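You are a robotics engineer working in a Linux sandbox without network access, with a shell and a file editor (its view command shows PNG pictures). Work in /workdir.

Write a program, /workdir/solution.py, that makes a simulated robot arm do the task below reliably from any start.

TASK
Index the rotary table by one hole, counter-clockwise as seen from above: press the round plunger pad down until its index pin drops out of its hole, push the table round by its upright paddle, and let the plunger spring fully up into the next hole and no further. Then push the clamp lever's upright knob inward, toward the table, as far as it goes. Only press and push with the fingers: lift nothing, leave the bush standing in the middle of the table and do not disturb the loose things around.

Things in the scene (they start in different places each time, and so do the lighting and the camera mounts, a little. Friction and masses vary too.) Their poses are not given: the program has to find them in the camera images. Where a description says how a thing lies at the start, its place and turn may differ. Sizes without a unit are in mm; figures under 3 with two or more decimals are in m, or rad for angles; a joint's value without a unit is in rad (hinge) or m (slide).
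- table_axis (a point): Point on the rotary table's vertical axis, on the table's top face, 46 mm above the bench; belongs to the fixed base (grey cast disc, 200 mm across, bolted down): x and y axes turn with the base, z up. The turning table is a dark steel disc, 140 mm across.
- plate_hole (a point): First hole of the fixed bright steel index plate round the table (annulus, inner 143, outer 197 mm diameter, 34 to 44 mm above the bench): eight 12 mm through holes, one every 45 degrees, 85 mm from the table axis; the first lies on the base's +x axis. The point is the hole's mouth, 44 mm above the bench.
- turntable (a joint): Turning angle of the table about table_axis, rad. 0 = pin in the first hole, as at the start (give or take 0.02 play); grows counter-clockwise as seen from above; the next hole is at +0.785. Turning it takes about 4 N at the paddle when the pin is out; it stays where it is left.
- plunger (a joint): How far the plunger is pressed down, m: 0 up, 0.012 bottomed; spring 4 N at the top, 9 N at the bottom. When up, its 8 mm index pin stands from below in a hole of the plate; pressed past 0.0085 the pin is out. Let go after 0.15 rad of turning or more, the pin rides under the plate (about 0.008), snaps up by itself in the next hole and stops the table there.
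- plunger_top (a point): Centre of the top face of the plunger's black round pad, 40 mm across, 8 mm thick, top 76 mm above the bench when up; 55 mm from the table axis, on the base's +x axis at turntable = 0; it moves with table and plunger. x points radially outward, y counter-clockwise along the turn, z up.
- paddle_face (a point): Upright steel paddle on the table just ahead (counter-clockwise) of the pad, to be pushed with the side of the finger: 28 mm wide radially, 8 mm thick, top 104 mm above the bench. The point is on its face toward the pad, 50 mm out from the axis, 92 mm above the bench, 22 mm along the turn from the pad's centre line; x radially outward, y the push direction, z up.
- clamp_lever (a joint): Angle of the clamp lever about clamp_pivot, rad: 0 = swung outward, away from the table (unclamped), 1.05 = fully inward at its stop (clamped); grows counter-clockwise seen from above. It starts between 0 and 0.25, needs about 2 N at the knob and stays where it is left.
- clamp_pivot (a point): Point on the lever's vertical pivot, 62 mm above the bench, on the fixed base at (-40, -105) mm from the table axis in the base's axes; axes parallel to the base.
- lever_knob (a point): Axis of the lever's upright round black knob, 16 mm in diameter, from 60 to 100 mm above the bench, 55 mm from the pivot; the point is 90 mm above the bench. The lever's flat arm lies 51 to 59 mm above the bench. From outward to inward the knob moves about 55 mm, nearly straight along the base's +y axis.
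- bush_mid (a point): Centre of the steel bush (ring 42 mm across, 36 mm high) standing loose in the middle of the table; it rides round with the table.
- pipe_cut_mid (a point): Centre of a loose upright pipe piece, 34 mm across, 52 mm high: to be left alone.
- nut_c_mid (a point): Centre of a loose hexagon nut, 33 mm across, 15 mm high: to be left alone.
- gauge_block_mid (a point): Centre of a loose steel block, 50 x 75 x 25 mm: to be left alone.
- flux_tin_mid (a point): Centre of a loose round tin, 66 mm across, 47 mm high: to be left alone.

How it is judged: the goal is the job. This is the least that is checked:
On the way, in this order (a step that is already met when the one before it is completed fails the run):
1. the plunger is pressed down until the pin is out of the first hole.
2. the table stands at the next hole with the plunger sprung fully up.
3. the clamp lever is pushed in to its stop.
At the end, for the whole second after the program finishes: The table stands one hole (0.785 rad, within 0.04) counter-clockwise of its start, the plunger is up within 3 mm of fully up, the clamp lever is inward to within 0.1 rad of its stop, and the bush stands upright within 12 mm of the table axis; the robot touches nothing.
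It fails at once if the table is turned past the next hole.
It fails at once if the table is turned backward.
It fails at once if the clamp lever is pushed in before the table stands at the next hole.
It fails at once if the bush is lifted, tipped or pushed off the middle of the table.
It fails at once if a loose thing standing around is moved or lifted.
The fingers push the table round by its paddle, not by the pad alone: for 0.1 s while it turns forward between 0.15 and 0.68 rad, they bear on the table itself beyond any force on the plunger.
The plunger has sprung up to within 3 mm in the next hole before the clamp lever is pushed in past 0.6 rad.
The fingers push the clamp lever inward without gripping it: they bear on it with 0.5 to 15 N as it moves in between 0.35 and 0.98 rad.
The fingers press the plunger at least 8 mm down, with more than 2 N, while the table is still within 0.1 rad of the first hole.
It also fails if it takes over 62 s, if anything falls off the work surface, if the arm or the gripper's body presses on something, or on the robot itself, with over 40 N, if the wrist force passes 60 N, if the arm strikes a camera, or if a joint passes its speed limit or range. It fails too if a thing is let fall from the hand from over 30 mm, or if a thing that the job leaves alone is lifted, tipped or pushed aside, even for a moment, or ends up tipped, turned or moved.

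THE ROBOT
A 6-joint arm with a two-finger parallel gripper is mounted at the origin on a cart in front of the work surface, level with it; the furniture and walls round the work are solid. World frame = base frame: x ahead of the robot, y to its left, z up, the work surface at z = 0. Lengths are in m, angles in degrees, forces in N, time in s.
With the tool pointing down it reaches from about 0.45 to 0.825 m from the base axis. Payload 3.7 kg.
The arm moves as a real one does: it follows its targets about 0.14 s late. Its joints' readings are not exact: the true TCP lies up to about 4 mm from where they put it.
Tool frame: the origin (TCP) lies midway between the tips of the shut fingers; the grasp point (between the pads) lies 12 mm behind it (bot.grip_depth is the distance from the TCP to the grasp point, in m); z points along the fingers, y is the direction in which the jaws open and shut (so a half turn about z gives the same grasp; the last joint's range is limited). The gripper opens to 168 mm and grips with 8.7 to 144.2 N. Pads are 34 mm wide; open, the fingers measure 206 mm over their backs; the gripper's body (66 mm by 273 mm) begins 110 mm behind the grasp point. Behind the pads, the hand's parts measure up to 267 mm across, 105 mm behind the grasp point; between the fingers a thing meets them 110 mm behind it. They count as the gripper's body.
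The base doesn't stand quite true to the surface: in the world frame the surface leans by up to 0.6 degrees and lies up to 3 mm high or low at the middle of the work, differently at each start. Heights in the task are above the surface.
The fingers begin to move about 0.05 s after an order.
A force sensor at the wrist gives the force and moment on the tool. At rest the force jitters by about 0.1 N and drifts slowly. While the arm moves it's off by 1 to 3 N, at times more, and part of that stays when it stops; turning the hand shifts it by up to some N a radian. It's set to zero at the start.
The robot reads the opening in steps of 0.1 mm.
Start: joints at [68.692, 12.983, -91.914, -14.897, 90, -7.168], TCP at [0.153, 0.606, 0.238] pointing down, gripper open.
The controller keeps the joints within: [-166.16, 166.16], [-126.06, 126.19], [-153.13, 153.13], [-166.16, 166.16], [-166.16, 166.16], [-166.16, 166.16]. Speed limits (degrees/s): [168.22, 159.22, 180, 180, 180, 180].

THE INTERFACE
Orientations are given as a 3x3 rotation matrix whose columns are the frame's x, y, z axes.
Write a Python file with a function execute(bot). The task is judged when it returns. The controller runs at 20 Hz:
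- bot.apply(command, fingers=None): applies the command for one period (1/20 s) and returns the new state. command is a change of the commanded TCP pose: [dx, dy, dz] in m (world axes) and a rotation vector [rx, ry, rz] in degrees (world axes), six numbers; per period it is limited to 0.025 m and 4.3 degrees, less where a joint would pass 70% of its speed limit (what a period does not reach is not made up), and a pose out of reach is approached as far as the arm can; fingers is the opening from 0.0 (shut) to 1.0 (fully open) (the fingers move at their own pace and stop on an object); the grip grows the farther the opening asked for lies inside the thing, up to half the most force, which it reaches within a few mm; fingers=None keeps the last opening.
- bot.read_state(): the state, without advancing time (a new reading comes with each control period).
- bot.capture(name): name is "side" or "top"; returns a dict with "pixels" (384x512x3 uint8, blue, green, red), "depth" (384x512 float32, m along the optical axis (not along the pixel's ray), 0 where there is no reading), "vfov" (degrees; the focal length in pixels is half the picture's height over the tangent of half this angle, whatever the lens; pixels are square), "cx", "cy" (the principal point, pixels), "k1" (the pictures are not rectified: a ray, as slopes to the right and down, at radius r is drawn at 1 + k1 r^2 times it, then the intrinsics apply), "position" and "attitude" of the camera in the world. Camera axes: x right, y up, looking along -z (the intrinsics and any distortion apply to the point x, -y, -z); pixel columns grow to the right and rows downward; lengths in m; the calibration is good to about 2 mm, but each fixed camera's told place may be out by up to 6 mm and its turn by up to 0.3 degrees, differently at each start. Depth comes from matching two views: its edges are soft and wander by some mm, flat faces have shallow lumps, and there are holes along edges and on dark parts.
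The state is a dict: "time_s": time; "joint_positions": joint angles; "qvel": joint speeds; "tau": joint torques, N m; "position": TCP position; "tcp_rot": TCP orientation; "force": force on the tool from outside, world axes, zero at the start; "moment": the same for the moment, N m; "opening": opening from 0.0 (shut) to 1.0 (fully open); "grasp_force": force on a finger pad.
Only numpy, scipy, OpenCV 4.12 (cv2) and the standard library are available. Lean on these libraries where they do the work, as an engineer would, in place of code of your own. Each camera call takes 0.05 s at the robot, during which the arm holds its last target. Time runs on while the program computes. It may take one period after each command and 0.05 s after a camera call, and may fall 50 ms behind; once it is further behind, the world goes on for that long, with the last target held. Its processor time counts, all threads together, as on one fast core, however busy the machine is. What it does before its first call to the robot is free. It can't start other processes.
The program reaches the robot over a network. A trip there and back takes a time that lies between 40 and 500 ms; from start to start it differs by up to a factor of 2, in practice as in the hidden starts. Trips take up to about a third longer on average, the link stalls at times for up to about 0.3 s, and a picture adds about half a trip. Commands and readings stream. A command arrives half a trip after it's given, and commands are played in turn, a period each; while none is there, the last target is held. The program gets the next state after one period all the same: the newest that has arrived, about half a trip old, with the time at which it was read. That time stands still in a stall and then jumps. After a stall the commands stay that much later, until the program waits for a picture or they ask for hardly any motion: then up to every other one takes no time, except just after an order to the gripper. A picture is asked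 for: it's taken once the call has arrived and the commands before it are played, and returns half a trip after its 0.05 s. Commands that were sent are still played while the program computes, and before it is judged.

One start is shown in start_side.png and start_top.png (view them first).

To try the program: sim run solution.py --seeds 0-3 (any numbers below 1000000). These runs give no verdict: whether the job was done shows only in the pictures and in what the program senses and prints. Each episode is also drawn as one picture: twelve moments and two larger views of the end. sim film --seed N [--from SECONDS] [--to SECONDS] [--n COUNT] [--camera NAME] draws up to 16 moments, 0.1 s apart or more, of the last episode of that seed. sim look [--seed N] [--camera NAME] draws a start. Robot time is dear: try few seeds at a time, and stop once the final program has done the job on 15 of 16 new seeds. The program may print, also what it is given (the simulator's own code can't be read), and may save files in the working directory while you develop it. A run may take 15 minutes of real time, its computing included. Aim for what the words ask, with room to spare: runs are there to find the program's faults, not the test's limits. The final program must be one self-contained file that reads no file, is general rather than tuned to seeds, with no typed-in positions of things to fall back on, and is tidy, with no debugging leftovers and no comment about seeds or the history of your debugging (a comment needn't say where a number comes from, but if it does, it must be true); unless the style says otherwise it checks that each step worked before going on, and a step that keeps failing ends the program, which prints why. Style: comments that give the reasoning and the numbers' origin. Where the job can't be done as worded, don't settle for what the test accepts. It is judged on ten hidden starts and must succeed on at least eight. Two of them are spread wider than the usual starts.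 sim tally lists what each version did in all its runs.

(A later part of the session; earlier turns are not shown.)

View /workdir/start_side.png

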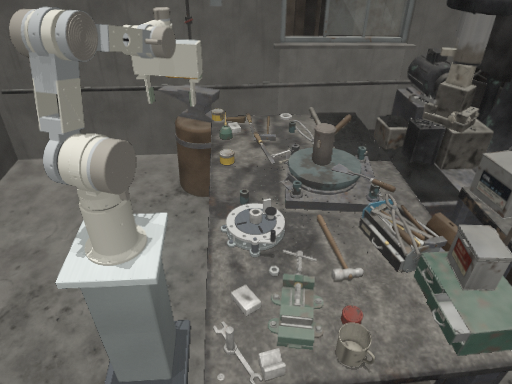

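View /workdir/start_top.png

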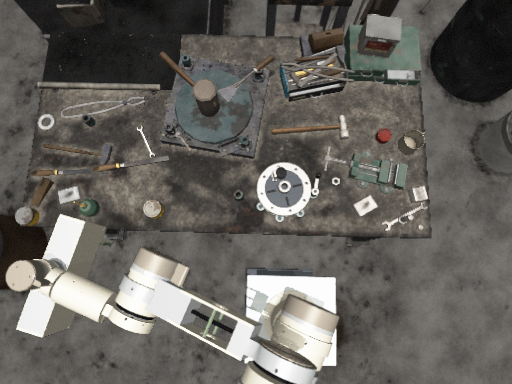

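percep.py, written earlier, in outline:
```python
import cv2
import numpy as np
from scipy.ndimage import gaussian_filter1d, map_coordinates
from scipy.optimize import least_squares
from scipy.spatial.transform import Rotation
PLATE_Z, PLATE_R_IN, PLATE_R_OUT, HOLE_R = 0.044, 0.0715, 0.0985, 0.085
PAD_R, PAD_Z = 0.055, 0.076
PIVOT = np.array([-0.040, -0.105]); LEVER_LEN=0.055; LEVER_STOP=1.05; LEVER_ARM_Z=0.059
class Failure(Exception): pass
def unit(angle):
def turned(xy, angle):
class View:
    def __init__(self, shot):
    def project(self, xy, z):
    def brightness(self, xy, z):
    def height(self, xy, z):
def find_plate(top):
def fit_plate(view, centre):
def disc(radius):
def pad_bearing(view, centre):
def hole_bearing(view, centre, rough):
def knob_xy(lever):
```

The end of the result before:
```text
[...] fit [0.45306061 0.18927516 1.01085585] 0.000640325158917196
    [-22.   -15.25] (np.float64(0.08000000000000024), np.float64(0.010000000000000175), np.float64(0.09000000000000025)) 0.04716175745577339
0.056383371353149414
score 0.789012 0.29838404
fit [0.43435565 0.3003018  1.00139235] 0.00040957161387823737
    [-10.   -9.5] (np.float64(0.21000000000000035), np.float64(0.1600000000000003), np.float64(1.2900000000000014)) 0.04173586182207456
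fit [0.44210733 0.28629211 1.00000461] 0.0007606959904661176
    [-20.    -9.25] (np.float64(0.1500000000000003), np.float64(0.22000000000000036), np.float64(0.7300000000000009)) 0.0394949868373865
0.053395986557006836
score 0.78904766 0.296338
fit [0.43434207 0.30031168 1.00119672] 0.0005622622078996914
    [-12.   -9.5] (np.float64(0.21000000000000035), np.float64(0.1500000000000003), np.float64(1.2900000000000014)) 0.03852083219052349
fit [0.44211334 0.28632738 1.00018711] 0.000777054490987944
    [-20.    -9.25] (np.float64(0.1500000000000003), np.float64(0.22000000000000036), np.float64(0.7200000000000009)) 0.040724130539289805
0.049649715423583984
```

```bash
cd /workdir; cat percep.py > exp1.py; cat >> exp1.py <<'E'

import pickle
def down(a):
    return np.array([[np.cos(a),np.sin(a),0],[np.sin(a),-np.cos(a),0],[0,0,-1]])
def execute(bot):
    log=[];caps=[]
    s=bot.read_state(); cmd=s['position'].copy(); R=s['tcp_rot'].copy()
    for n in ('top','side'): caps.append(bot.capture(n))
    top,side=View(caps[0]),View(caps[1])
    c=find_plate(top); c1=fit_plate(top,c); c2=fit_plate(side,c); c=(c1+c2)/2
    yaw=hole_bearing(top,c1,pad_bearing(top,c1))
    def go(p,a,tag=''):
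        nonlocal cmd,R,s
        Rn=down(a)
        s=bot.apply([*(p-cmd),*np.degrees(Rotation.from_matrix(Rn@R.T).as_rotvec())],0.0)
        cmd=np.array(p);R=Rn; log.append((tag,cmd.copy(),s))
    def polar(p1,a1,T):
        p0=cmd.copy(); a0=np.arctan2(R[1,0],R[0,0])
        A=np.array([np.hypot(*p0[:2]),np.arctan2(p0[1],p0[0]),p0[2],a0]);B=np.array([np.hypot(*p1[:2]),np.arctan2(p1[1],p1[0]),p1[2],a1])
        n=int(T*20)
        for i in range(1,n+1):
            q=A+(B-A)*(1-np.cos(np.pi*i/n))/2
            go(np.array([*(q[0]*unit(q[1])),q[2]]),q[3])
        for i in range(10): go(cmd,a1)
    def shot():
        k=bot.capture('side'); k['state']=bot.read_state(); caps.append(k)
    polar(np.array([.15,.55,.42]),1.3,1.5)
    P=np.array([.36,-.52,.5])
    polar(P,0,4); shot(); polar(P,-np.pi/2,2); shot()
    polar(np.array([.55,0,.4]),yaw,3)
    w=lambda x,y,z: np.array([*(c+turned([x,y],yaw)),z])
    polar(w(.057,-.012,.13),yaw,2.5); shot()
    k=bot.capture('top'); k['state']=bot.read_state(); caps.append(k)
    polar(w(.057,-.012,.095),yaw,1); shot()
    f0=s['force'].copy()
    while s['force'][2]-f0[2]<14 and cmd[2]>.05: go(cmd+[0,0,-.00025],yaw,'press')
    for i in range(15): go(cmd,yaw,'hold')
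    shot()
    for i in range(40): go(cmd+[0,0,.0005],yaw,'up')
    for i in range(10): go(cmd,yaw,'hold')
    f0=s['force'].copy(); t=np.array([*unit(yaw+np.pi/2),0]); n=0
    while -(s['force']-f0)@t<8 and n<130: go(cmd+t*.0002,yaw,'paddle'); n+=1
    for i in range(15): go(cmd,yaw,'hold')
    shot()
    for i in range(20): go(cmd-t*.0005,yaw,'back')
    pickle.dump((log,caps,c,yaw),open('/workdir/data/e1.pkl','wb'))
E
sim run exp1.py --seeds 1
cat > t1.py <<'E'
import pickle,numpy as np,cv2,view
from percep import *
log,caps,c,yaw=pickle.load(open('data/e1.pkl','rb'))
np.set_printoptions(precision=1,suppress=True,linewidth=170)
def loc(p): return np.array([*turned(p[:2]-c,-yaw),p[2]])*1e3
for i,(tag,cmd,s) in enumerate(log):
    if (tag and i%2==0) or i%20==0: print(tag,'%.2f'%s['time_s'],loc(cmd),loc(s['position']),np.array([*turned(s['force'][:2],-yaw),s['force'][2]]),s['joint_positions'] if not tag else '')
ims=[]
for k in caps[2:]:
    u,v=view.proj(k,k['state']['position']); im=np.pad(k['pixels'],((100,100),(100,100),(0,0)))
    a=cv2.resize(im[int(v)+100-60:int(v)+100+30,int(u)+100-32:int(u)+100+32],None,fx=7,fy=7,interpolation=cv2.INTER_CUBIC)
    cv2.circle(a,(int((u%1+32.5)*7),int((v%1+60.5)*7)),3,(0,0,255),-1); ims.append(a)
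ims.append(ims[0]*0)
cv2.imwrite('v.png',np.vstack([np.hstack(ims[:4]),np.hstack(ims[4:8])]))
E
python3 t1.py
```

View /workdir/v.png

```text
seed 1: stopped at 17.21 s: the force at the wrist passed 60 N (17.21 s)
  peaks (forces smoothed over 0.04 s; joint_speed as a share of its limit): {'wrist_N': 61.71, 'joint_speed': 0.39}
  printed:
    score 0.789012 0.29838404
    fit [0.43435565 0.3003018  1.00139235] 0.00040957161387823737
    fit [0.44210733 0.28629211 1.00000461] 0.0007606959904661176
seed 1 drawn, picture: /workdir/pics/film_3_1.png
1 run
Traceback (most recent call last):
  File "/workdir/t1.py", line 3, in <module>
    log,caps,c,yaw=pickle.load(open('data/e1.pkl','rb'))
                               ~~~~^^^^^^^^^^^^^^^^^^^^
FileNotFoundError: [Errno 2] No such file or directory: 'data/e1.pkl'
```

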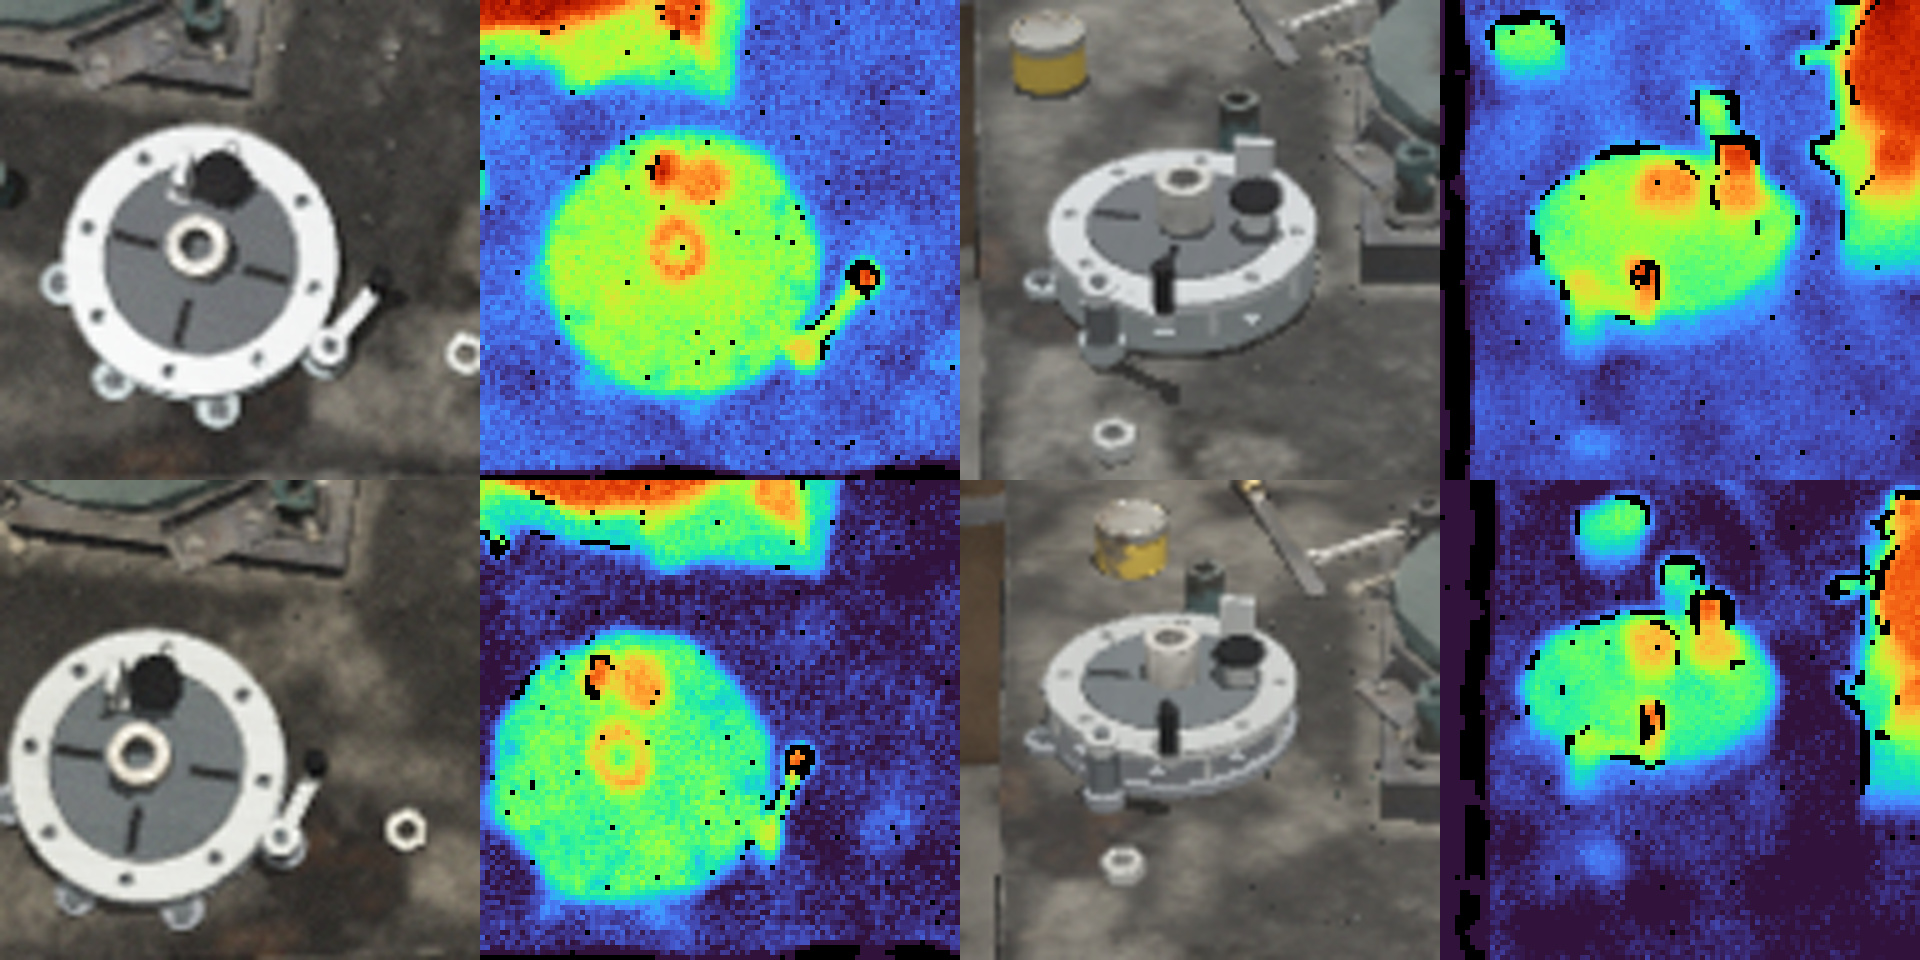

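View /workdir/pics/film_3_1.png

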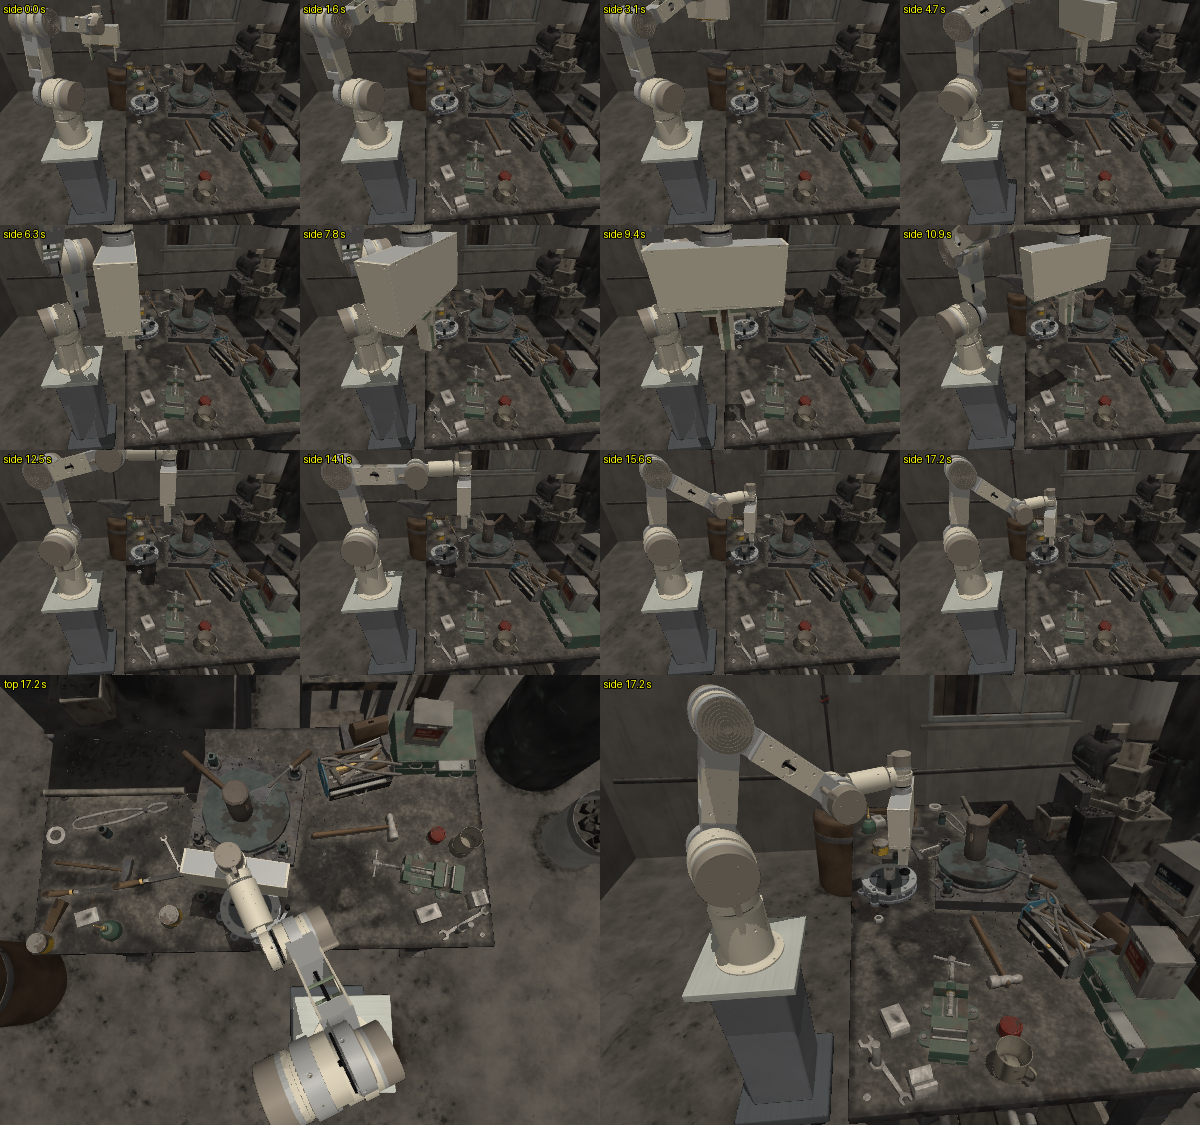

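```bash
cd /workdir; sim film --seed 1 --from 17.1 --to 17.21 --n 1 --camera side; sim film --seed 1 --from 9.3 --to 9.4 --n 1 --camera side;  python3 -c "
import cv2,glob
for f in glob.glob('pics/film*'): print(f,cv2.imread(f).shape)
a=cv2.imread('pics/film_3_1.png')
cv2.imwrite('v2.png',cv2.hconcat([cv2.resize(a[810:930,840:960],None,fx=7,fy=7,interpolation=cv2.INTER_CUBIC),cv2.resize(a[290:360,690:760],None,fx=12,fy=12,interpolation=cv2.INTER_CUBIC)]))"
```

View /workdir/v2.png

```text
picture: /workdir/pics/part_0_1.png
picture: /workdir/pics/part_1_1.png
pics/film_3_1.png (1125, 1200, 3)
```

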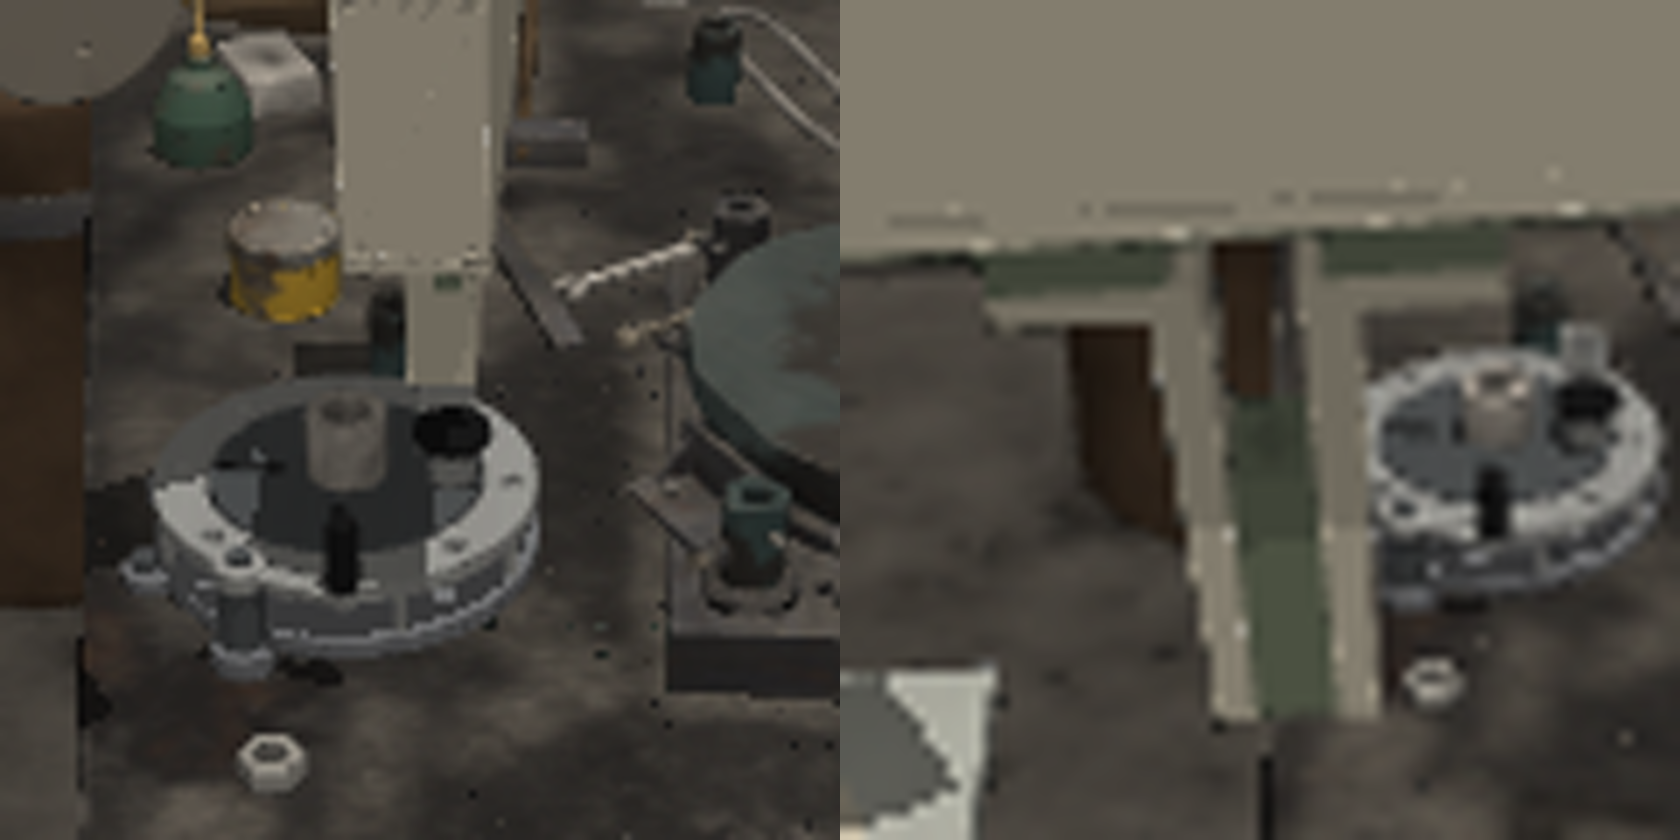

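```bash
cd /workdir; cat > harness.txt <<'E'

_real_execute = execute
def execute(bot):
    import pickle
    log, caps = [], []
    class Spy:
        grip_depth = bot.grip_depth
        def read_state(self): return bot.read_state()
        def capture(self, n):
            c = bot.capture(n); c['name'] = n; c['state'] = bot.read_state(); caps.append(c); return c
        def apply(self, cmd, fingers=None):
            import sys
            s = bot.apply(cmd, fingers)
            f = sys._getframe(1); names = []
            while f and f.f_code.co_name != 'execute':
                names.append(f.f_code.co_name); f = f.f_back
            log.append(('/'.join(names[::-1]), np.array(cmd), s)); return s
    try:
        _real_execute(Spy())
    finally:
        tag = '%.4f' % caps[0]['position'][0]
        pickle.dump((log, caps), open('/workdir/data/r_%s.pkl' % tag, 'wb')); print('log', tag)
E
cat percep.py > exp2.py; cat >> exp2.py <<'E'

def down(a):
    return np.array([[np.cos(a),np.sin(a),0],[np.sin(a),-np.cos(a),0],[0,0,-1]])
def execute(bot):
    s=bot.read_state(); cmd=s['position'].copy(); R=s['tcp_rot'].copy()
    top,side=View(bot.capture('top')),View(bot.capture('side'))
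    c=find_plate(top); c1=fit_plate(top,c); c2=fit_plate(side,c); c=(c1+c2)/2
    yaw=hole_bearing(top,c1,pad_bearing(top,c1)); print(c,yaw)
    def go(p,a):
        nonlocal cmd,R,s
        Rn=down(a)
        s=bot.apply([*(p-cmd),*np.degrees(Rotation.from_matrix(Rn@R.T).as_rotvec())],0.0)
        cmd=np.array(p);R=Rn
    def polar(p1,a1,T):
        p0=cmd.copy(); a0=np.arctan2(R[1,0],R[0,0])
        A=np.array([np.hypot(*p0[:2]),np.arctan2(p0[1],p0[0]),p0[2],a0]);B=np.array([np.hypot(*p1[:2]),np.arctan2(p1[1],p1[0]),p1[2],a1])
        n=int(T*20)
        for i in range(1,n+1):
            q=A+(B-A)*(1-np.cos(np.pi*i/n))/2
            go(np.array([*(q[0]*unit(q[1])),q[2]]),q[3])
        hold(12,a1)
        print('err',(s['position']-cmd)*1e3,np.degrees(Rotation.from_matrix(s['tcp_rot']@R.T).as_rotvec()),s['joint_positions'])
    def hold(n,a):
        for i in range(n): go(cmd,a)
    def creep(d,lim,nmax):
        f0=s['force'].copy(); d=np.array(d); u=d/np.linalg.norm(d)
        for i in range(nmax):
            if -(s['force']-f0)@u>lim: break
            go(cmd+d,yaw)
        hold(12,yaw)
    w=lambda x,y,z: np.array([*(c+turned([x,y],yaw)),z])
    polar(w(.057,-.022,.22),yaw,3); polar(w(.057,-.022,.125),yaw,1.2)
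    creep([0,0,-.0005],6,70); bot.capture('side')
    t=np.array([*unit(yaw+np.pi/2),0])
    creep(t*.0002,6,200); bot.capture('side')
    creep(-t*.0003,50,14)
    creep([0,0,-.0002],13,190); bot.capture('side')
    creep([0,0,.001],50,40)
    polar(w(.057,-.022,.135),yaw,1); polar(w(.011,-.18,.135),yaw,2); bot.capture('side')
    polar(np.array([.40,0,.135]),yaw,2); bot.capture('side')
E
cat exp2.py harness.txt > dev.py; sim run dev.py --seeds 1
cat > dump.py <<'E'
import pickle,sys,numpy as np
from percep import *
log,caps=pickle.load(open('data/r_%s.pkl'%sys.argv[1],'rb')); step=int(sys.argv[2])
t0,t1=(float(sys.argv[3]),float(sys.argv[4])) if len(sys.argv)>3 else (0,99)
top,side=View(caps[0]),View(caps[1])
c=find_plate(top); c1=fit_plate(top,c); c2=fit_plate(side,c); c=(c1+c2)/2
yaw=hole_bearing(top,c1,pad_bearing(top,c1))
def loc(p): return np.array([*turned(p[:2]-c,-yaw),p[2]])*1e3
cmd=caps[0]['state']['position'].copy()
f=lambda v:' '.join('%6.1f'%x for x in v)
for i,(tag,d,s) in enumerate(log):
    cmd=cmd+d[:3]
    if i%step==0 and t0<s['time_s']<t1: print(tag[-22:],'%.2f'%s['time_s'],f(loc(cmd)),'|',f(loc(s['position'])),'|',f([*turned(s['force'][:2],-yaw),s['force'][2]]))
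E
python3 dump.py 0.2164 2 4 30
```

```text
seed 1: ran (37.76 s)
  peaks (forces smoothed over 0.04 s; joint_speed as a share of its limit): {'wrist_N': 23.55, 'joint_speed': 0.15}
  printed:
    score 0.789012 0.29838404
    fit [0.43435565 0.3003018  1.00139235] 0.00040957161387823737
    fit [0.44210733 0.28629211 1.00000461] 0.0007606959904661176
    [0.43823149 0.29329695] -0.1658062789394613
    err [-0.04785187  0.42620789  0.43979733] [-0.01993994 -0.05408941  0.02669873] [  20.11748722    2.43746189 -107.3407876   -19.8221893    89.962683
       29.59077418]
    err [0.23317778 0.23932162 0.86670813] [-0.00458761 -0.09684182 -0.00251064] [  20.08935176   10.85442795 -116.86726015  -37.81106129   89.96242583
       29.5918331 ]
    err [-0.32933785  0.15998748 -0.03986934] [-0.03553779 -0.00342532  0.00864694] [  20.09998077    9.76625117 -116.12068729  -35.87794487   89.96544883
       29.59133654]
    err [-0.03358111  0.36327253  0.30171234] [-0.01436382 -0.03218641  0.01915399] [   4.92281514  -11.78602499 -137.15644237  -35.40125531   89.98293229
       14.40365656]
    err [0.047896   0.31531718 0.46278497] [-0.01563235 -0.05455281  0.01663318] [ -11.19441319  -19.56322358 -142.31780674  -32.81113358   89.99526409
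       -1.7110487 ]
    log 0.2164
seed 1 drawn, picture: /workdir/pics/film_4_1.png
1 run
score 0.789012 0.29838404
fit [0.43435565 0.3003018  1.00139235] 0.00040957161387823737
fit [0.44210733 0.28629211 1.00000461] 0.0007606959904661176
polar/go 4.08   57.0  -22.0  210.2 |   57.3  -21.6  220.2 |   -0.7    0.7    0.3
polar/go 4.17   57.0  -22.0  201.4 |   57.5  -21.5  217.5 |   -0.4    0.2    1.2
polar/go 4.28   57.0  -22.0  190.7 |   57.4  -21.6  210.2 |   -0.4    0.5    0.5
polar/go 4.38   57.0  -22.0  178.7 |   57.2  -21.7  201.4 |    0.2    0.1    1.6
polar/go 4.48   57.0  -22.0  166.3 |   57.1  -21.8  189.4 |   -0.5    0.5    0.7
polar/go 4.58   57.0  -22.0  154.3 |   57.0  -21.8  178.4 |    0.6    0.1    1.2
polar/go 4.67   57.0  -22.0  143.6 |   56.9  -21.9  166.1 |    0.2   -0.9   -0.5
polar/go 4.78   57.0  -22.0  134.8 |   56.7  -22.0  154.1 |   -0.1   -0.2    0.1
polar/go 4.87   57.0  -22.0  128.6 |   56.5  -22.1  144.1 |   -0.2    0.5   -0.4
polar/go 4.97   57.0  -22.0  125.4 |   56.3  -22.2  134.4 |   -0.7   -0.4   -0.1
polar/hold/go 5.08   57.0  -22.0  125.0 |   56.4  -22.1  128.2 |   -1.0    0.6   -0.7
polar/hold/go 5.17   57.0  -22.0  125.0 |   56.6  -22.0  125.9 |   -0.5    0.1   -0.3
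polar/hold/go 5.28   57.0  -22.0  125.0 |   57.0  -21.8  125.8 |   -0.2    0.4    0.4
polar/hold/go 5.38   57.0  -22.0  125.0 |   57.3  -21.7  126.0 |   -0.5    0.2    0.1
polar/hold/go 5.47   57.0  -22.0  125.0 |   57.2  -21.7  125.9 |   -0.7    0.3    0.2
polar/hold/go 5.58   57.0  -22.0  125.0 |   57.2  -21.7  125.9 |   -0.6    0.3    0.3
creep/go 5.67   57.0  -22.0  124.5 |   57.2  -21.7  125.8 |   -0.5    0.4    0.3
creep/go 5.77   57.0  -22.0  123.5 |   57.2  -21.7  125.8 |   -0.8    0.3    0.3
creep/go 5.88   57.0  -22.0  122.5 |   57.3  -21.7  125.4 |   -0.7    0.1    0.4
creep/go 5.97   57.0  -22.0  121.5 |   57.1  -21.8  124.2 |   -1.3   -0.0    0.0
creep/go 6.08   57.0  -22.0  120.5 |   57.0  -21.8  122.9 |   -0.3   -0.1    0.5
creep/go 6.17   57.0  -22.0  119.5 |   57.0  -21.8  121.9 |   -0.8    0.1    0.1
creep/go 6.28   57.0  -22.0  118.5 |   57.0  -21.8  120.9 |   -0.8    0.2    0.3
creep/go 6.38   57.0  -22.0  117.5 |   57.1  -21.8  120.0 |   -1.1    0.3   -0.1
creep/go 6.47   57.0  -22.0  116.5 |   57.1  -21.8  119.0 |   -0.2    0.2   -0.2
creep/go 6.58   57.0  -22.0  115.5 |   57.0  -21.8  118.0 |   -0.7    0.5    0.3
creep/go 6.67   57.0  -22.0  114.5 |   57.1  -21.8  117.0 |   -0.4    0.0    0.1
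creep/go 6.78   57.0  -22.0  113.5 |   57.1  -21.8  116.0 |   -0.6    0.2    0.1
creep/go 6.88   57.0  -22.0  112.5 |   57.1  -21.8  114.9 |   -0.3    0.5   -0.0
creep/go 6.97   57.0  -22.0  111.5 |   57.1  -21.8  114.0 |   -0.6    0.4    0.3
creep/go 7.08   57.0  -22.0  110.5 |   57.1  -21.8  113.0 |   -0.3    0.1    0.5
creep/go 7.17   57.0  -22.0  109.5 |   57.1  -21.8  112.0 |   -0.8    0.2   -0.1
creep/go 7.28   57.0  -22.0  108.5 |   57.1  -21.8  111.0 |   -0.4   -0.4   -0.1
creep/go 7.38   57.0  -22.0  107.5 |   57.1  -21.8  109.9 |   -0.7   -0.2    0.3
creep/go 7.47   57.0  -22.0  106.5 |   57.1  -21.8  109.0 |   -0.7    0.1    0.5
creep/go 7.58   57.0  -22.0  105.5 |   57.1  -21.8  108.0 |   -0.7    0.0    0.2
creep/go 7.68   57.0  -22.0  104.5 |   57.1  -21.8  106.9 |   -0.2   -0.4    0.3
creep/go 7.78   57.0  -22.0  103.5 |   57.1  -21.8  105.9 |   -0.4   -0.3    0.5
creep/go 7.88   57.0  -22.0  102.5 |   57.1  -21.8  105.0 |   -0.3    0.3    0.0
creep/go 7.97   57.0  -22.0  101.5 |   57.1  -21.8  104.0 |   -0.1    0.1    0.4
creep/go 8.07   57.0  -22.0  100.5 |   57.1  -21.8  103.0 |   -0.8    0.3    0.5
creep/go 8.18   57.0  -22.0   99.5 |   57.1  -21.8  102.0 |   -0.4    0.3    0.4
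creep/go 8.28   57.0  -22.0   98.5 |   57.1  -21.8  101.0 |   -0.9    0.1    0.2
creep/go 8.38   57.0  -22.0   97.5 |   57.1  -21.8  100.0 |   -0.7   -0.1    0.7
creep/go 8.47   57.0  -22.0   96.5 |   57.1  -21.8   99.0 |   -0.4    0.2   -0.2
creep/go 8.57   57.0  -22.0   95.5 |   57.1  -21.8   98.0 |   -0.4    0.1   -0.1
creep/go 8.68   57.0  -22.0   94.5 |   57.1  -21.8   96.9 |   -0.5    0.1   -0.1
creep/go 8.78   57.0  -22.0   93.5 |   57.1  -21.8   96.0 |   -0.4    0.2   -0.1
creep/go 8.88   57.0  -22.0   92.5 |   57.1  -21.8   95.0 |   -0.7   -0.0    0.4
creep/go 8.97   57.0  -22.0   91.5 |   57.1  -21.8   94.0 |   -0.9    0.0   -0.1
creep/go 9.07   57.0  -22.0   90.5 |   57.1  -21.8   93.0 |   -0.5   -0.1   -0.0
creep/hold/go 9.18   57.0  -22.0   90.0 |   57.1  -21.8   92.0 |   -0.2    0.0    0.2
creep/hold/go 9.28   57.0  -22.0   90.0 |   57.0  -21.9   90.9 |   -0.4    0.5    0.0
creep/hold/go 9.38   57.0  -22.0   90.0 |   56.9  -21.9   90.4 |   -0.7   -0.1    0.0
creep/hold/go 9.48   57.0  -22.0   90.0 |   57.0  -21.9   90.4 |   -0.5    0.3    0.2
creep/hold/go 9.58   57.0  -22.0   90.0 |   57.0  -21.9   90.4 |   -0.5    0.2    0.2
creep/hold/go 9.68   57.0  -22.0   90.0 |   57.1  -21.8   90.5 |   -0.4    0.4    0.2
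creep/go 9.92   57.0  -21.8   90.0 |   57.1  -21.8   90.5 |   -0.5    0.1    0.1
creep/go 10.02   57.0  -21.4   90.0 |   57.1  -21.9   90.5 |   -0.5    0.3    0.1
creep/go 10.11   57.0  -21.0   90.0 |   57.1  -21.8   90.5 |   -0.7    0.2    0.5
creep/go 10.22   57.0  -20.6   90.0 |   56.9  -21.8   90.3 |   -0.0   -0.1    0.3
creep/go 10.32   57.0  -20.2   90.0 |   56.9  -21.3   90.2 |   -0.1   -0.1    0.0
creep/go 10.42   57.0  -19.8   90.0 |   57.1  -20.6   90.4 |   -0.4    0.2    0.0
creep/go 10.52   57.0  -19.4   90.0 |   57.2  -20.0   90.5 |   -0.1    0.1    0.3
creep/go 10.62   57.0  -19.0   90.0 |   57.1  -19.6   90.5 |    0.0    0.4   -0.1
creep/go 10.72   57.0  -18.6   90.0 |   57.1  -19.2   90.5 |   -0.3    0.0   -0.2
creep/go 10.82   57.0  -18.2   90.0 |   57.1  -18.8   90.5 |   -0.4    0.3    0.0
creep/go 10.92   57.0  -17.8   90.0 |   57.1  -18.4   90.5 |   -0.1    0.3    0.1
creep/go 11.02   57.0  -17.4   90.0 |   57.1  -18.0   90.5 |   -0.3    0.2    0.1
creep/go 11.12   57.0  -17.0   90.0 |   57.1  -17.6   90.5 |   -0.2    0.2   -0.0
creep/go 11.22   57.0  -16.6   90.0 |   57.1  -17.2   90.5 |   -0.3    0.1   -0.1
creep/go 11.32   57.0  -16.2   90.0 |   57.1  -16.8   90.5 |   -0.3    0.3    0.1
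creep/go 11.43   57.0  -15.8   90.0 |   57.1  -16.4   90.5 |   -0.1    0.1   -0.2
creep/go 11.53   57.0  -15.4   90.0 |   57.1  -16.0   90.5 |   -0.2   -0.2   -0.1
creep/go 11.62   57.0  -15.0   90.0 |   57.0  -15.6   90.5 |   -0.6   -0.0   -0.2
creep/go 11.72   57.0  -14.6   90.0 |   57.0  -15.2   90.5 |   -0.2   -0.4   -0.1
creep/go 11.82   57.0  -14.2   90.0 |   57.0  -14.8   90.5 |   -0.4   -0.1   -0.2
creep/go 11.92   57.0  -13.8   90.0 |   57.0  -14.4   90.5 |   -0.5   -0.0   -0.1
creep/go 12.01   57.0  -13.4   90.0 |   57.0  -14.0   90.5 |    0.0   -0.4   -0.1
creep/go 12.12   57.0  -13.0   90.0 |   57.0  -13.5   90.5 |   -0.1   -0.2   -0.2
creep/go 12.22   57.0  -12.6   90.0 |   57.0  -13.2   90.5 |   -0.1    0.0    0.1
creep/go 12.32   57.0  -12.2   90.0 |   57.0  -12.8   90.5 |   -0.4   -0.1    0.1
creep/go 12.42   57.0  -11.8   90.0 |   57.0  -12.4   90.5 |   -0.5   -0.4    0.4
creep/go 12.52   57.0  -11.4   90.0 |   57.0  -12.0   90.5 |   -0.7    0.1    0.7
creep/go 12.62   57.0  -11.0   90.0 |   57.0  -11.6   90.5 |   -0.4    0.2    0.5
creep/go 12.72   57.0  -10.6   90.0 |   57.0  -11.2   90.5 |   -0.8   -0.1    0.7
creep/go 12.82   57.0  -10.2   90.0 |   57.0  -10.8   90.5 |   -0.5    0.2    0.3
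creep/go 12.92   57.0   -9.8   90.0 |   57.0  -10.4   90.5 |   -0.5    0.2    0.4
creep/go 13.01   57.0   -9.4   90.0 |   57.0  -10.0   90.5 |   -0.4   -0.3    0.3
creep/go 13.12   57.0   -9.0   90.0 |   57.0   -9.6   90.5 |   -0.4    0.2    0.2
creep/go 13.22   57.0   -8.6   90.0 |   57.0   -9.1   90.5 |   -0.3   -0.0    0.2
creep/go 13.32   57.0   -8.2   90.0 |   57.0   -8.7   90.5 |   -0.3    0.3    0.0
creep/go 13.42   57.0   -7.8   90.0 |   57.0   -8.4   90.5 |   -0.5   -0.1    0.2
creep/go 13.52   57.0   -7.4   90.0 |   57.0   -8.0   90.5 |   -0.4    0.3    0.3
creep/go 13.62   57.0   -7.0   90.0 |   57.0   -7.6   90.5 |   -0.4    0.0   -0.0
creep/go 13.72   57.0   -6.6   90.0 |   57.0   -7.2   90.5 |   -0.6   -0.0   -0.1
creep/go 13.81   57.0   -6.2   90.0 |   57.0   -6.8   90.5 |   -0.1    0.0   -0.3
creep/go 13.91   57.0   -5.8   90.0 |   57.0   -6.4   90.5 |   -0.3    0.1   -0.3
creep/go 14.03   57.0   -5.4   90.0 |   57.0   -5.9   90.5 |   -0.3    0.0   -0.3
creep/go 14.12   57.0   -5.0   90.0 |   57.0   -5.6   90.5 |   -0.3    0.1   -0.2
creep/go 14.22   57.0   -4.6   90.0 |   57.0   -5.2   90.5 |   -0.3    0.1   -0.1
creep/go 14.32   57.0   -4.2   90.0 |   57.0   -4.8   90.5 |   -0.7    0.1   -0.0
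creep/go 14.42   57.0   -3.8   90.0 |   57.0   -4.4   90.5 |   -0.8    0.0   -0.3
creep/go 14.52   57.0   -3.4   90.0 |   57.0   -4.0   90.5 |   -0.8    0.2   -0.1
creep/go 14.62   57.0   -3.0   90.0 |   57.0   -3.6   90.5 |   -0.5    0.3   -0.2
creep/go 14.72   57.0   -2.6   90.0 |   57.0   -3.2   90.5 |   -0.5    0.1    0.1
creep/go 14.82   57.0   -2.2   90.0 |   57.0   -2.8   90.5 |   -0.5   -0.1   -0.1
creep/go 14.92   57.0   -1.8   90.0 |   57.0   -2.4   90.5 |   -0.6    0.4   -0.0
creep/go 15.02   57.0   -1.4   90.0 |   57.0   -2.0   90.5 |   -0.4   -0.3    0.1
creep/go 15.12   57.0   -1.0   90.0 |   57.0   -1.6   90.5 |   -0.7   -0.2    0.1
creep/go 15.22   57.0   -0.6   90.0 |   57.0   -1.2   90.5 |   -0.7   -0.1   -0.2
creep/go 15.32   57.0   -0.2   90.0 |   57.0   -0.8   90.5 |   -0.4    0.2   -0.4
creep/go 15.42   57.0    0.2   90.0 |   57.0   -0.4   90.5 |   -0.2   -0.2    0.1
creep/go 15.52   57.0    0.6   90.0 |   57.0    0.0   90.5 |   -0.3    0.1   -0.1
creep/go 15.62   57.0    1.0   90.0 |   57.0    0.4   90.5 |   -0.5   -0.2   -0.2
creep/go 15.72   57.0    1.4   90.0 |   57.0    0.8   90.5 |   -0.4    0.0   -0.3
creep/go 15.82   57.0    1.8   90.0 |   57.0    1.1   90.5 |   -0.6    0.1   -0.4
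creep/go 15.92   57.0    2.2   90.0 |   57.0    1.4   90.5 |   -0.6    0.1   -0.2
creep/go 16.02   57.0    2.6   90.0 |   57.0    1.9   90.5 |   -0.9   -0.1    0.1
creep/go 16.12   57.0    3.0   90.0 |   57.1    2.0   90.5 |   -2.4   -3.5    2.1
creep/go 16.22   57.0    3.4   90.0 |   57.1    2.2   90.4 |   -3.3   -4.7    2.7
creep/go 16.32   57.0    3.8   90.0 |   57.0    2.5   90.3 |   -4.0   -5.1    3.6
creep/hold/go 16.42   57.0    4.0   90.0 |   57.0    2.8   90.2 |   -4.7   -6.6    4.1
creep/hold/go 16.52   57.0    4.0   90.0 |   56.9    3.1   90.2 |   -5.4   -7.3    4.2
creep/hold/go 16.62   57.0    4.0   90.0 |   56.9    3.4   90.1 |   -5.0   -6.9    4.4
creep/hold/go 16.73   57.0    4.0   90.0 |   56.9    3.4   90.1 |   -5.5   -7.2    4.6
creep/hold/go 16.82   57.0    4.0   90.0 |   56.9    3.4   90.1 |   -5.6   -7.3    4.6
creep/hold/go 16.92   57.0    4.0   90.0 |   56.9    3.4   90.1 |   -5.4   -7.3    4.5
creep/go 17.16   57.0    3.7   90.0 |   56.9    3.4   90.1 |   -5.4   -7.3    4.6
creep/go 17.26   57.0    3.1   90.0 |   56.9    3.4   90.1 |   -5.5   -7.4    4.4
creep/go 17.36   57.0    2.5   90.0 |   56.9    3.4   90.1 |   -5.3   -7.3    4.6
creep/go 17.47   57.0    1.9   90.0 |   56.9    3.4   90.1 |   -2.2   -2.6    2.1
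creep/go 17.52   57.0    1.3   90.0 |   56.8    3.3   90.1 |   -0.6   -0.4    0.0
creep/go 17.67   57.0    0.7   90.0 |   56.8    2.6   90.3 |   -0.8   -0.0   -0.0
creep/go 17.76   57.0    0.1   90.0 |   57.0    2.0   90.5 |   -0.6    0.4    0.0
creep/hold/go 17.86   57.0   -0.2   90.0 |   57.0    1.3   90.5 |   -0.1    0.6    0.3
creep/hold/go 17.96   57.0   -0.2   90.0 |   57.0    0.6   90.5 |   -0.5    0.4   -0.3
creep/hold/go 18.05   57.0   -0.2   90.0 |   57.1    0.1   90.5 |   -0.5    0.3    0.0
creep/hold/go 18.16   57.0   -0.2   90.0 |   57.1    0.0   90.6 |   -0.5    0.0    0.0
creep/hold/go 18.27   57.0   -0.2   90.0 |   57.1    0.0   90.5 |   -0.4    0.1   -0.0
creep/hold/go 18.36   57.0   -0.2   90.0 |   57.1   -0.0   90.5 |   -0.5    0.2   -0.0
creep/go 18.46   57.0   -0.2   89.8 |   57.1   -0.0   90.5 |   -0.6   -0.1    0.3
creep/go 18.56   57.0   -0.2   89.4 |   57.1    0.0   90.5 |   -0.6   -0.1   -0.1
creep/go 18.67   57.0   -0.2   89.0 |   57.2    0.1   90.6 |   -0.4   -0.0    0.0
creep/go 18.76   57.0   -0.2   88.6 |   57.3    0.2   90.6 |   -0.3   -0.1    0.3
creep/go 18.86   57.0   -0.2   88.2 |   57.3    0.1   90.1 |   -0.4   -0.0    0.4
creep/go 18.96   57.0   -0.2   87.8 |   57.1    0.0   89.4 |   -0.1   -0.2   -0.0
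creep/go 19.06   57.0   -0.2   87.4 |   57.0    0.0   88.8 |   -0.4   -0.2   -0.2
creep/go 19.16   57.0   -0.2   87.0 |   57.1   -0.0   88.3 |   -0.6   -0.4   -0.0
creep/go 19.27   57.0   -0.2   86.6 |   57.1    0.0   87.9 |   -0.2   -0.3    0.0
creep/go 19.36   57.0   -0.2   86.2 |   57.0    0.0   87.5 |   -0.2    0.0   -0.1
creep/go 19.47   57.0   -0.2   85.8 |   57.0    0.0   87.1 |   -0.3   -0.3    0.0
creep/go 19.56   57.0   -0.2   85.4 |   57.0    0.0   86.7 |   -0.2   -0.2   -0.1
creep/go 19.66   57.0   -0.2   85.0 |   57.0    0.0   86.3 |   -0.7   -0.2    0.2
creep/go 19.77   57.0   -0.2   84.6 |   57.0    0.0   85.9 |   -0.4   -0.3   -0.2
creep/go 19.87   57.0   -0.2   84.2 |   57.0    0.0   85.5 |   -0.4   -0.2   -0.1
creep/go 19.96   57.0   -0.2   83.8 |   57.0    0.0   85.1 |   -0.5   -0.0    0.1
creep/go 20.05   57.0   -0.2   83.4 |   57.0    0.0   84.7 |   -0.7   -0.1   -0.0
creep/go 20.16   57.0   -0.2   83.0 |   57.0    0.0   84.3 |   -0.6    0.3    0.1
creep/go 20.26   57.0   -0.2   82.6 |   57.0    0.0   83.9 |   -0.5    0.1   -0.1
creep/go 20.36   57.0   -0.2   82.2 |   57.0    0.0   83.5 |   -0.8    0.2   -0.2
creep/go 20.46   57.0   -0.2   81.8 |   57.0    0.0   83.1 |   -0.2    0.1   -0.4
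creep/go 20.56   57.0   -0.2   81.4 |   57.0    0.0   82.7 |   -0.4   -0.2   -0.1
creep/go 20.67   57.0   -0.2   81.0 |   57.0    0.0   82.3 |   -0.3   -0.2    0.1
creep/go 20.76   57.0   -0.2   80.6 |   57.0    0.0   81.9 |   -0.5   -0.3    0.3
creep/go 20.87   57.0   -0.2   80.2 |   57.0    0.0   81.5 |   -0.4   -0.5    0.1
creep/go 20.96   57.0   -0.2   79.8 |   57.0    0.0   81.1 |   -0.5   -0.0   -0.1
creep/go 21.07   57.0   -0.2   79.4 |   57.0    0.0   80.7 |   -0.4   -0.1    0.3
creep/go 21.16   57.0   -0.2   79.0 |   57.0    0.0   80.3 |   -0.2   -0.1   -0.1
creep/go 21.27   57.0   -0.2   78.6 |   57.0    0.0   79.9 |   -0.1    0.1   -0.2
creep/go 21.36   57.0   -0.2   78.2 |   57.0    0.0   79.5 |   -0.4    0.1   -0.0
creep/go 21.46   57.0   -0.2   77.8 |   57.0    0.0   79.1 |   -0.6    0.2    0.4
creep/go 21.56   57.0   -0.2   77.4 |   57.0    0.0   78.7 |   -0.4    0.1    0.3
creep/go 21.66   57.0   -0.2   77.0 |   57.0    0.0   78.3 |   -0.4    0.2    0.3
creep/go 21.75   57.0   -0.2   76.6 |   57.0    0.0   77.9 |   -0.4    0.1    0.3
creep/go 21.87   57.0   -0.2   76.2 |   57.0    0.0   77.5 |   -0.5   -0.0    0.5
creep/go 21.96   57.0   -0.2   75.8 |   57.0    0.0   77.1 |   -0.6    0.1    0.1
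creep/go 22.07   57.0   -0.2   75.4 |   57.0    0.0   76.7 |   -0.0    0.2    0.1
creep/go 22.16   57.0   -0.2   75.0 |   57.0    0.0   76.3 |   -0.3    0.2    0.1
creep/go 22.26   57.0   -0.2   74.6 |   57.0    0.0   75.9 |   -0.1    0.3    0.2
creep/go 22.36   57.0   -0.2   74.2 |   57.0    0.0   75.5 |   -0.4    0.0    0.3
creep/go 22.46   57.0   -0.2   73.8 |   57.0    0.0   75.1 |   -0.2   -0.0    0.2
creep/go 22.56   57.0   -0.2   73.4 |   57.0    0.0   74.7 |   -0.2    0.1    0.5
creep/go 22.66   57.0   -0.2   73.0 |   57.0    0.0   74.3 |   -0.5    0.1    0.5
creep/go 22.76   57.0   -0.2   72.6 |   57.0    0.0   73.9 |   -0.3    0.1    0.5
creep/go 22.87   57.0   -0.2   72.2 |   57.0    0.0   73.5 |   -0.2    0.3    0.3
creep/go 22.96   57.0   -0.2   71.8 |   57.1    0.1   73.2 |   -2.1   -0.8    3.7
creep/go 23.06   57.0   -0.2   71.4 |   57.1    0.0   72.8 |   -2.4   -0.8    3.6
creep/go 23.16   57.0   -0.2   71.0 |   57.1    0.1   72.4 |   -2.1   -1.1    3.8
creep/go 23.26   57.0   -0.2   70.6 |   57.1    0.1   72.0 |   -2.0   -0.9    3.8
creep/go 23.37   57.0   -0.2   70.2 |   57.1    0.0   71.5 |   -2.2   -1.3    4.1
creep/go 23.46   57.0   -0.2   69.8 |   57.1    0.0   71.2 |   -2.3   -1.0    4.2
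creep/go 23.57   57.0   -0.2   69.4 |   57.1    0.0   70.7 |   -2.6   -0.8    4.2
creep/go 23.66   57.0   -0.2   69.0 |   57.1    0.0   70.4 |   -2.5   -1.1    4.5
creep/go 23.76   57.0   -0.2   68.6 |   57.1    0.0   70.0 |   -2.4   -0.9    4.7
creep/go 23.87   57.0   -0.2   68.2 |   57.1    0.0   69.5 |   -2.5   -1.0    4.8
creep/go 23.96   57.0   -0.2   67.8 |   57.1    0.0   69.1 |   -2.3   -0.9    4.7
creep/go 24.07   57.0   -0.2   67.4 |   57.1    0.0   68.7 |   -2.6   -1.0    4.8
creep/go 24.17   57.0   -0.2   67.0 |   57.1    0.0   68.3 |   -2.9   -1.0    5.3
creep/go 24.27   57.0   -0.2   66.6 |   57.1    0.0   67.9 |   -2.9   -1.2    5.6
creep/go 24.36   57.0   -0.2   66.2 |   57.1    0.0   67.5 |   -3.0   -1.4    5.4
creep/go 24.45   57.0   -0.2   65.8 |   57.0    0.0   67.2 |   -3.2   -1.2    5.8
creep/go 24.56   57.0   -0.2   65.4 |   57.1    0.0   66.8 |   -3.4   -1.2    5.7
creep/go 24.67   57.0   -0.2   65.0 |   57.0    0.0   66.3 |   -3.3   -1.1    6.0
creep/go 24.76   57.0   -0.2   64.6 |   57.0    0.0   66.0 |   -3.2   -1.1    6.0
creep/go 24.86   57.0   -0.2   64.2 |   57.0    0.0   65.6 |   -3.4   -1.6    6.5
creep/go 24.97   57.0   -0.2   63.8 |   57.0    0.0   65.1 |   -3.5   -1.6    6.2
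creep/go 25.06   57.0   -0.2   63.4 |   57.0    0.0   64.8 |   -3.8   -1.5    6.5
creep/go 25.17   57.0   -0.2   63.0 |   57.0    0.0   64.3 |   -3.7   -1.6    7.0
creep/go 25.26   57.0   -0.2   62.6 |   57.0    0.0   64.0 |   -3.8   -1.6    7.2
creep/go 25.36   57.0   -0.2   62.2 |   57.0    0.0   63.6 |   -4.1   -1.5    7.0
creep/go 25.46   57.0   -0.2   61.8 |   57.0    0.0   63.2 |   -4.3   -1.9    7.3
creep/go 25.56   57.0   -0.2   61.4 |   57.0    0.0   62.8 |   -4.2   -1.9    7.2
creep/go 25.66   57.0   -0.2   61.0 |   57.0    0.0   62.4 |   -4.4   -2.0    7.5
creep/go 25.77   57.0   -0.2   60.6 |   57.0    0.0   62.0 |   -4.5   -1.7    7.7
creep/go 25.86   57.0   -0.2   60.2 |   57.0    0.0   61.6 |   -4.6   -1.8    7.9
creep/go 25.96   57.0   -0.2   59.8 |   57.1    0.0   61.2 |   -5.8   -2.8   11.4
creep/hold/go 26.06   57.0   -0.2   59.6 |   57.3    0.3   61.2 |   -9.2   -2.2   15.9
creep/hold/go 26.16   57.0   -0.2   59.6 |   57.4    0.6   61.1 |  -11.5   -2.4   19.4
creep/hold/go 26.26   57.0   -0.2   59.6 |   57.4    0.7   61.1 |  -12.0   -2.1   20.3
creep/hold/go 26.37   57.0   -0.2   59.6 |   57.4    0.7   61.1 |  -12.2   -2.2   20.1
creep/hold/go 26.46   57.0   -0.2   59.6 |   57.4    0.7   61.1 |  -12.1   -2.4   20.0
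creep/hold/go 26.56   57.0   -0.2   59.6 |   57.4    0.7   61.1 |  -12.3   -2.3   19.8
creep/go 26.80   57.0   -0.2   60.6 |   57.4    0.8   61.1 |  -12.4   -2.4   20.0
creep/go 26.80   57.0   -0.2   62.6 |   57.4    0.8   61.1 |  -12.4   -2.4   20.0
creep/go 27.00   57.0   -0.2   64.6 |   57.4    0.7   61.2 |   -8.8   -0.2   16.2
creep/go 27.09   57.0   -0.2   66.6 |   57.2    0.6   61.3 |   -1.6    4.2    8.3
creep/go 27.19   57.0   -0.2   68.6 |   57.1    0.4   62.4 |    2.1    3.8    6.6
creep/go 27.29   57.0   -0.2   70.6 |   57.1    0.4   64.4 |    1.7    3.5    5.9
creep/go 27.40   57.0   -0.2   72.6 |   57.1    0.5   66.6 |    2.3    4.0    5.3
creep/go 27.49   57.0   -0.2   74.6 |   56.9    0.1   68.2 |    2.2    2.1    4.0
creep/go 27.59   57.0   -0.2   76.6 |   56.9   -0.1   70.2 |    2.3    2.3    3.6
creep/go 27.69   57.0   -0.2   78.6 |   56.8   -0.2   72.3 |    1.7    1.5    3.1
creep/go 27.79   57.0   -0.2   80.6 |   56.5   -0.4   74.1 |   -0.8    0.0    0.6
creep/go 27.89   57.0   -0.2   82.6 |   56.3   -0.5   75.9 |   -0.4    0.3   -0.5
creep/go 27.99   57.0   -0.2   84.6 |   56.6   -0.3   78.3 |   -0.2    0.4   -0.1
creep/go 28.09   57.0   -0.2   86.6 |   56.9   -0.2   80.6 |    0.1    0.4    0.2
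creep/go 28.19   57.0   -0.2   88.6 |   57.0   -0.2   82.7 |   -0.4    0.3   -0.2
creep/go 28.29   57.0   -0.2   90.6 |   57.0   -0.1   84.8 |    0.0   -0.3    0.0
creep/go 28.35   57.0   -0.2   92.6 |   57.0   -0.1   85.9 |    0.2   -0.1   -0.1
creep/go 28.49   57.0   -0.2   94.6 |   57.1   -0.1   88.8 |    0.3    0.0    0.4
creep/go 28.59   57.0   -0.2   96.6 |   57.1   -0.1   90.8 |   -0.3    0.0    0.2
creep/go 28.70   57.0   -0.2   98.6 |   57.1   -0.1   93.0 |   -0.5   -0.1   -0.5
creep/hold/go 28.79   57.0   -0.2   99.6 |   57.1   -0.1   94.8 |   -0.1    0.3    0.3
creep/hold/go 28.89   57.0   -0.2   99.6 |   57.1   -0.1   96.8 |   -0.3    0.1    0.3
creep/hold/go 28.99   57.0   -0.2   99.6 |   57.1   -0.1   98.8 |   -0.2    0.3    0.3
creep/hold/go 29.09   57.0   -0.2   99.6 |   57.3    0.1  100.3 |   -0.1    0.3    0.2
creep/hold/go 29.19   57.0   -0.2   99.6 |   57.2   -0.0  100.3 |   -0.4    0.4   -0.2
creep/hold/go 29.30   57.0   -0.2   99.6 |   57.1   -0.1  100.2 |   -0.3    0.3   -0.1
polar/go 29.40   57.0   -0.3   99.8 |   57.1   -0.1  100.2 |   -0.3    0.4   -0.2
polar/go 29.49   57.0   -1.4  101.5 |   57.1   -0.1  100.2 |   -0.2    0.3   -0.1
polar/go 29.58   57.0   -3.4  104.8 |   56.9   -0.2  100.1 |    0.1    0.2   -0.4
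polar/go 29.69   57.1   -6.2  109.3 |   56.7   -1.2  101.3 |   -0.3    0.6   -1.0
polar/go 29.79   57.1   -9.4  114.5 |   57.2   -2.8  104.9 |   -0.9    0.4   -0.7
polar/go 29.89   57.1  -12.8  120.1 |   57.6   -5.4  109.9 |    0.4    0.6    0.0
polar/go 29.98   57.1  -16.1  125.3 |   57.6   -8.4  114.7 |    0.0    0.5   -0.4
```

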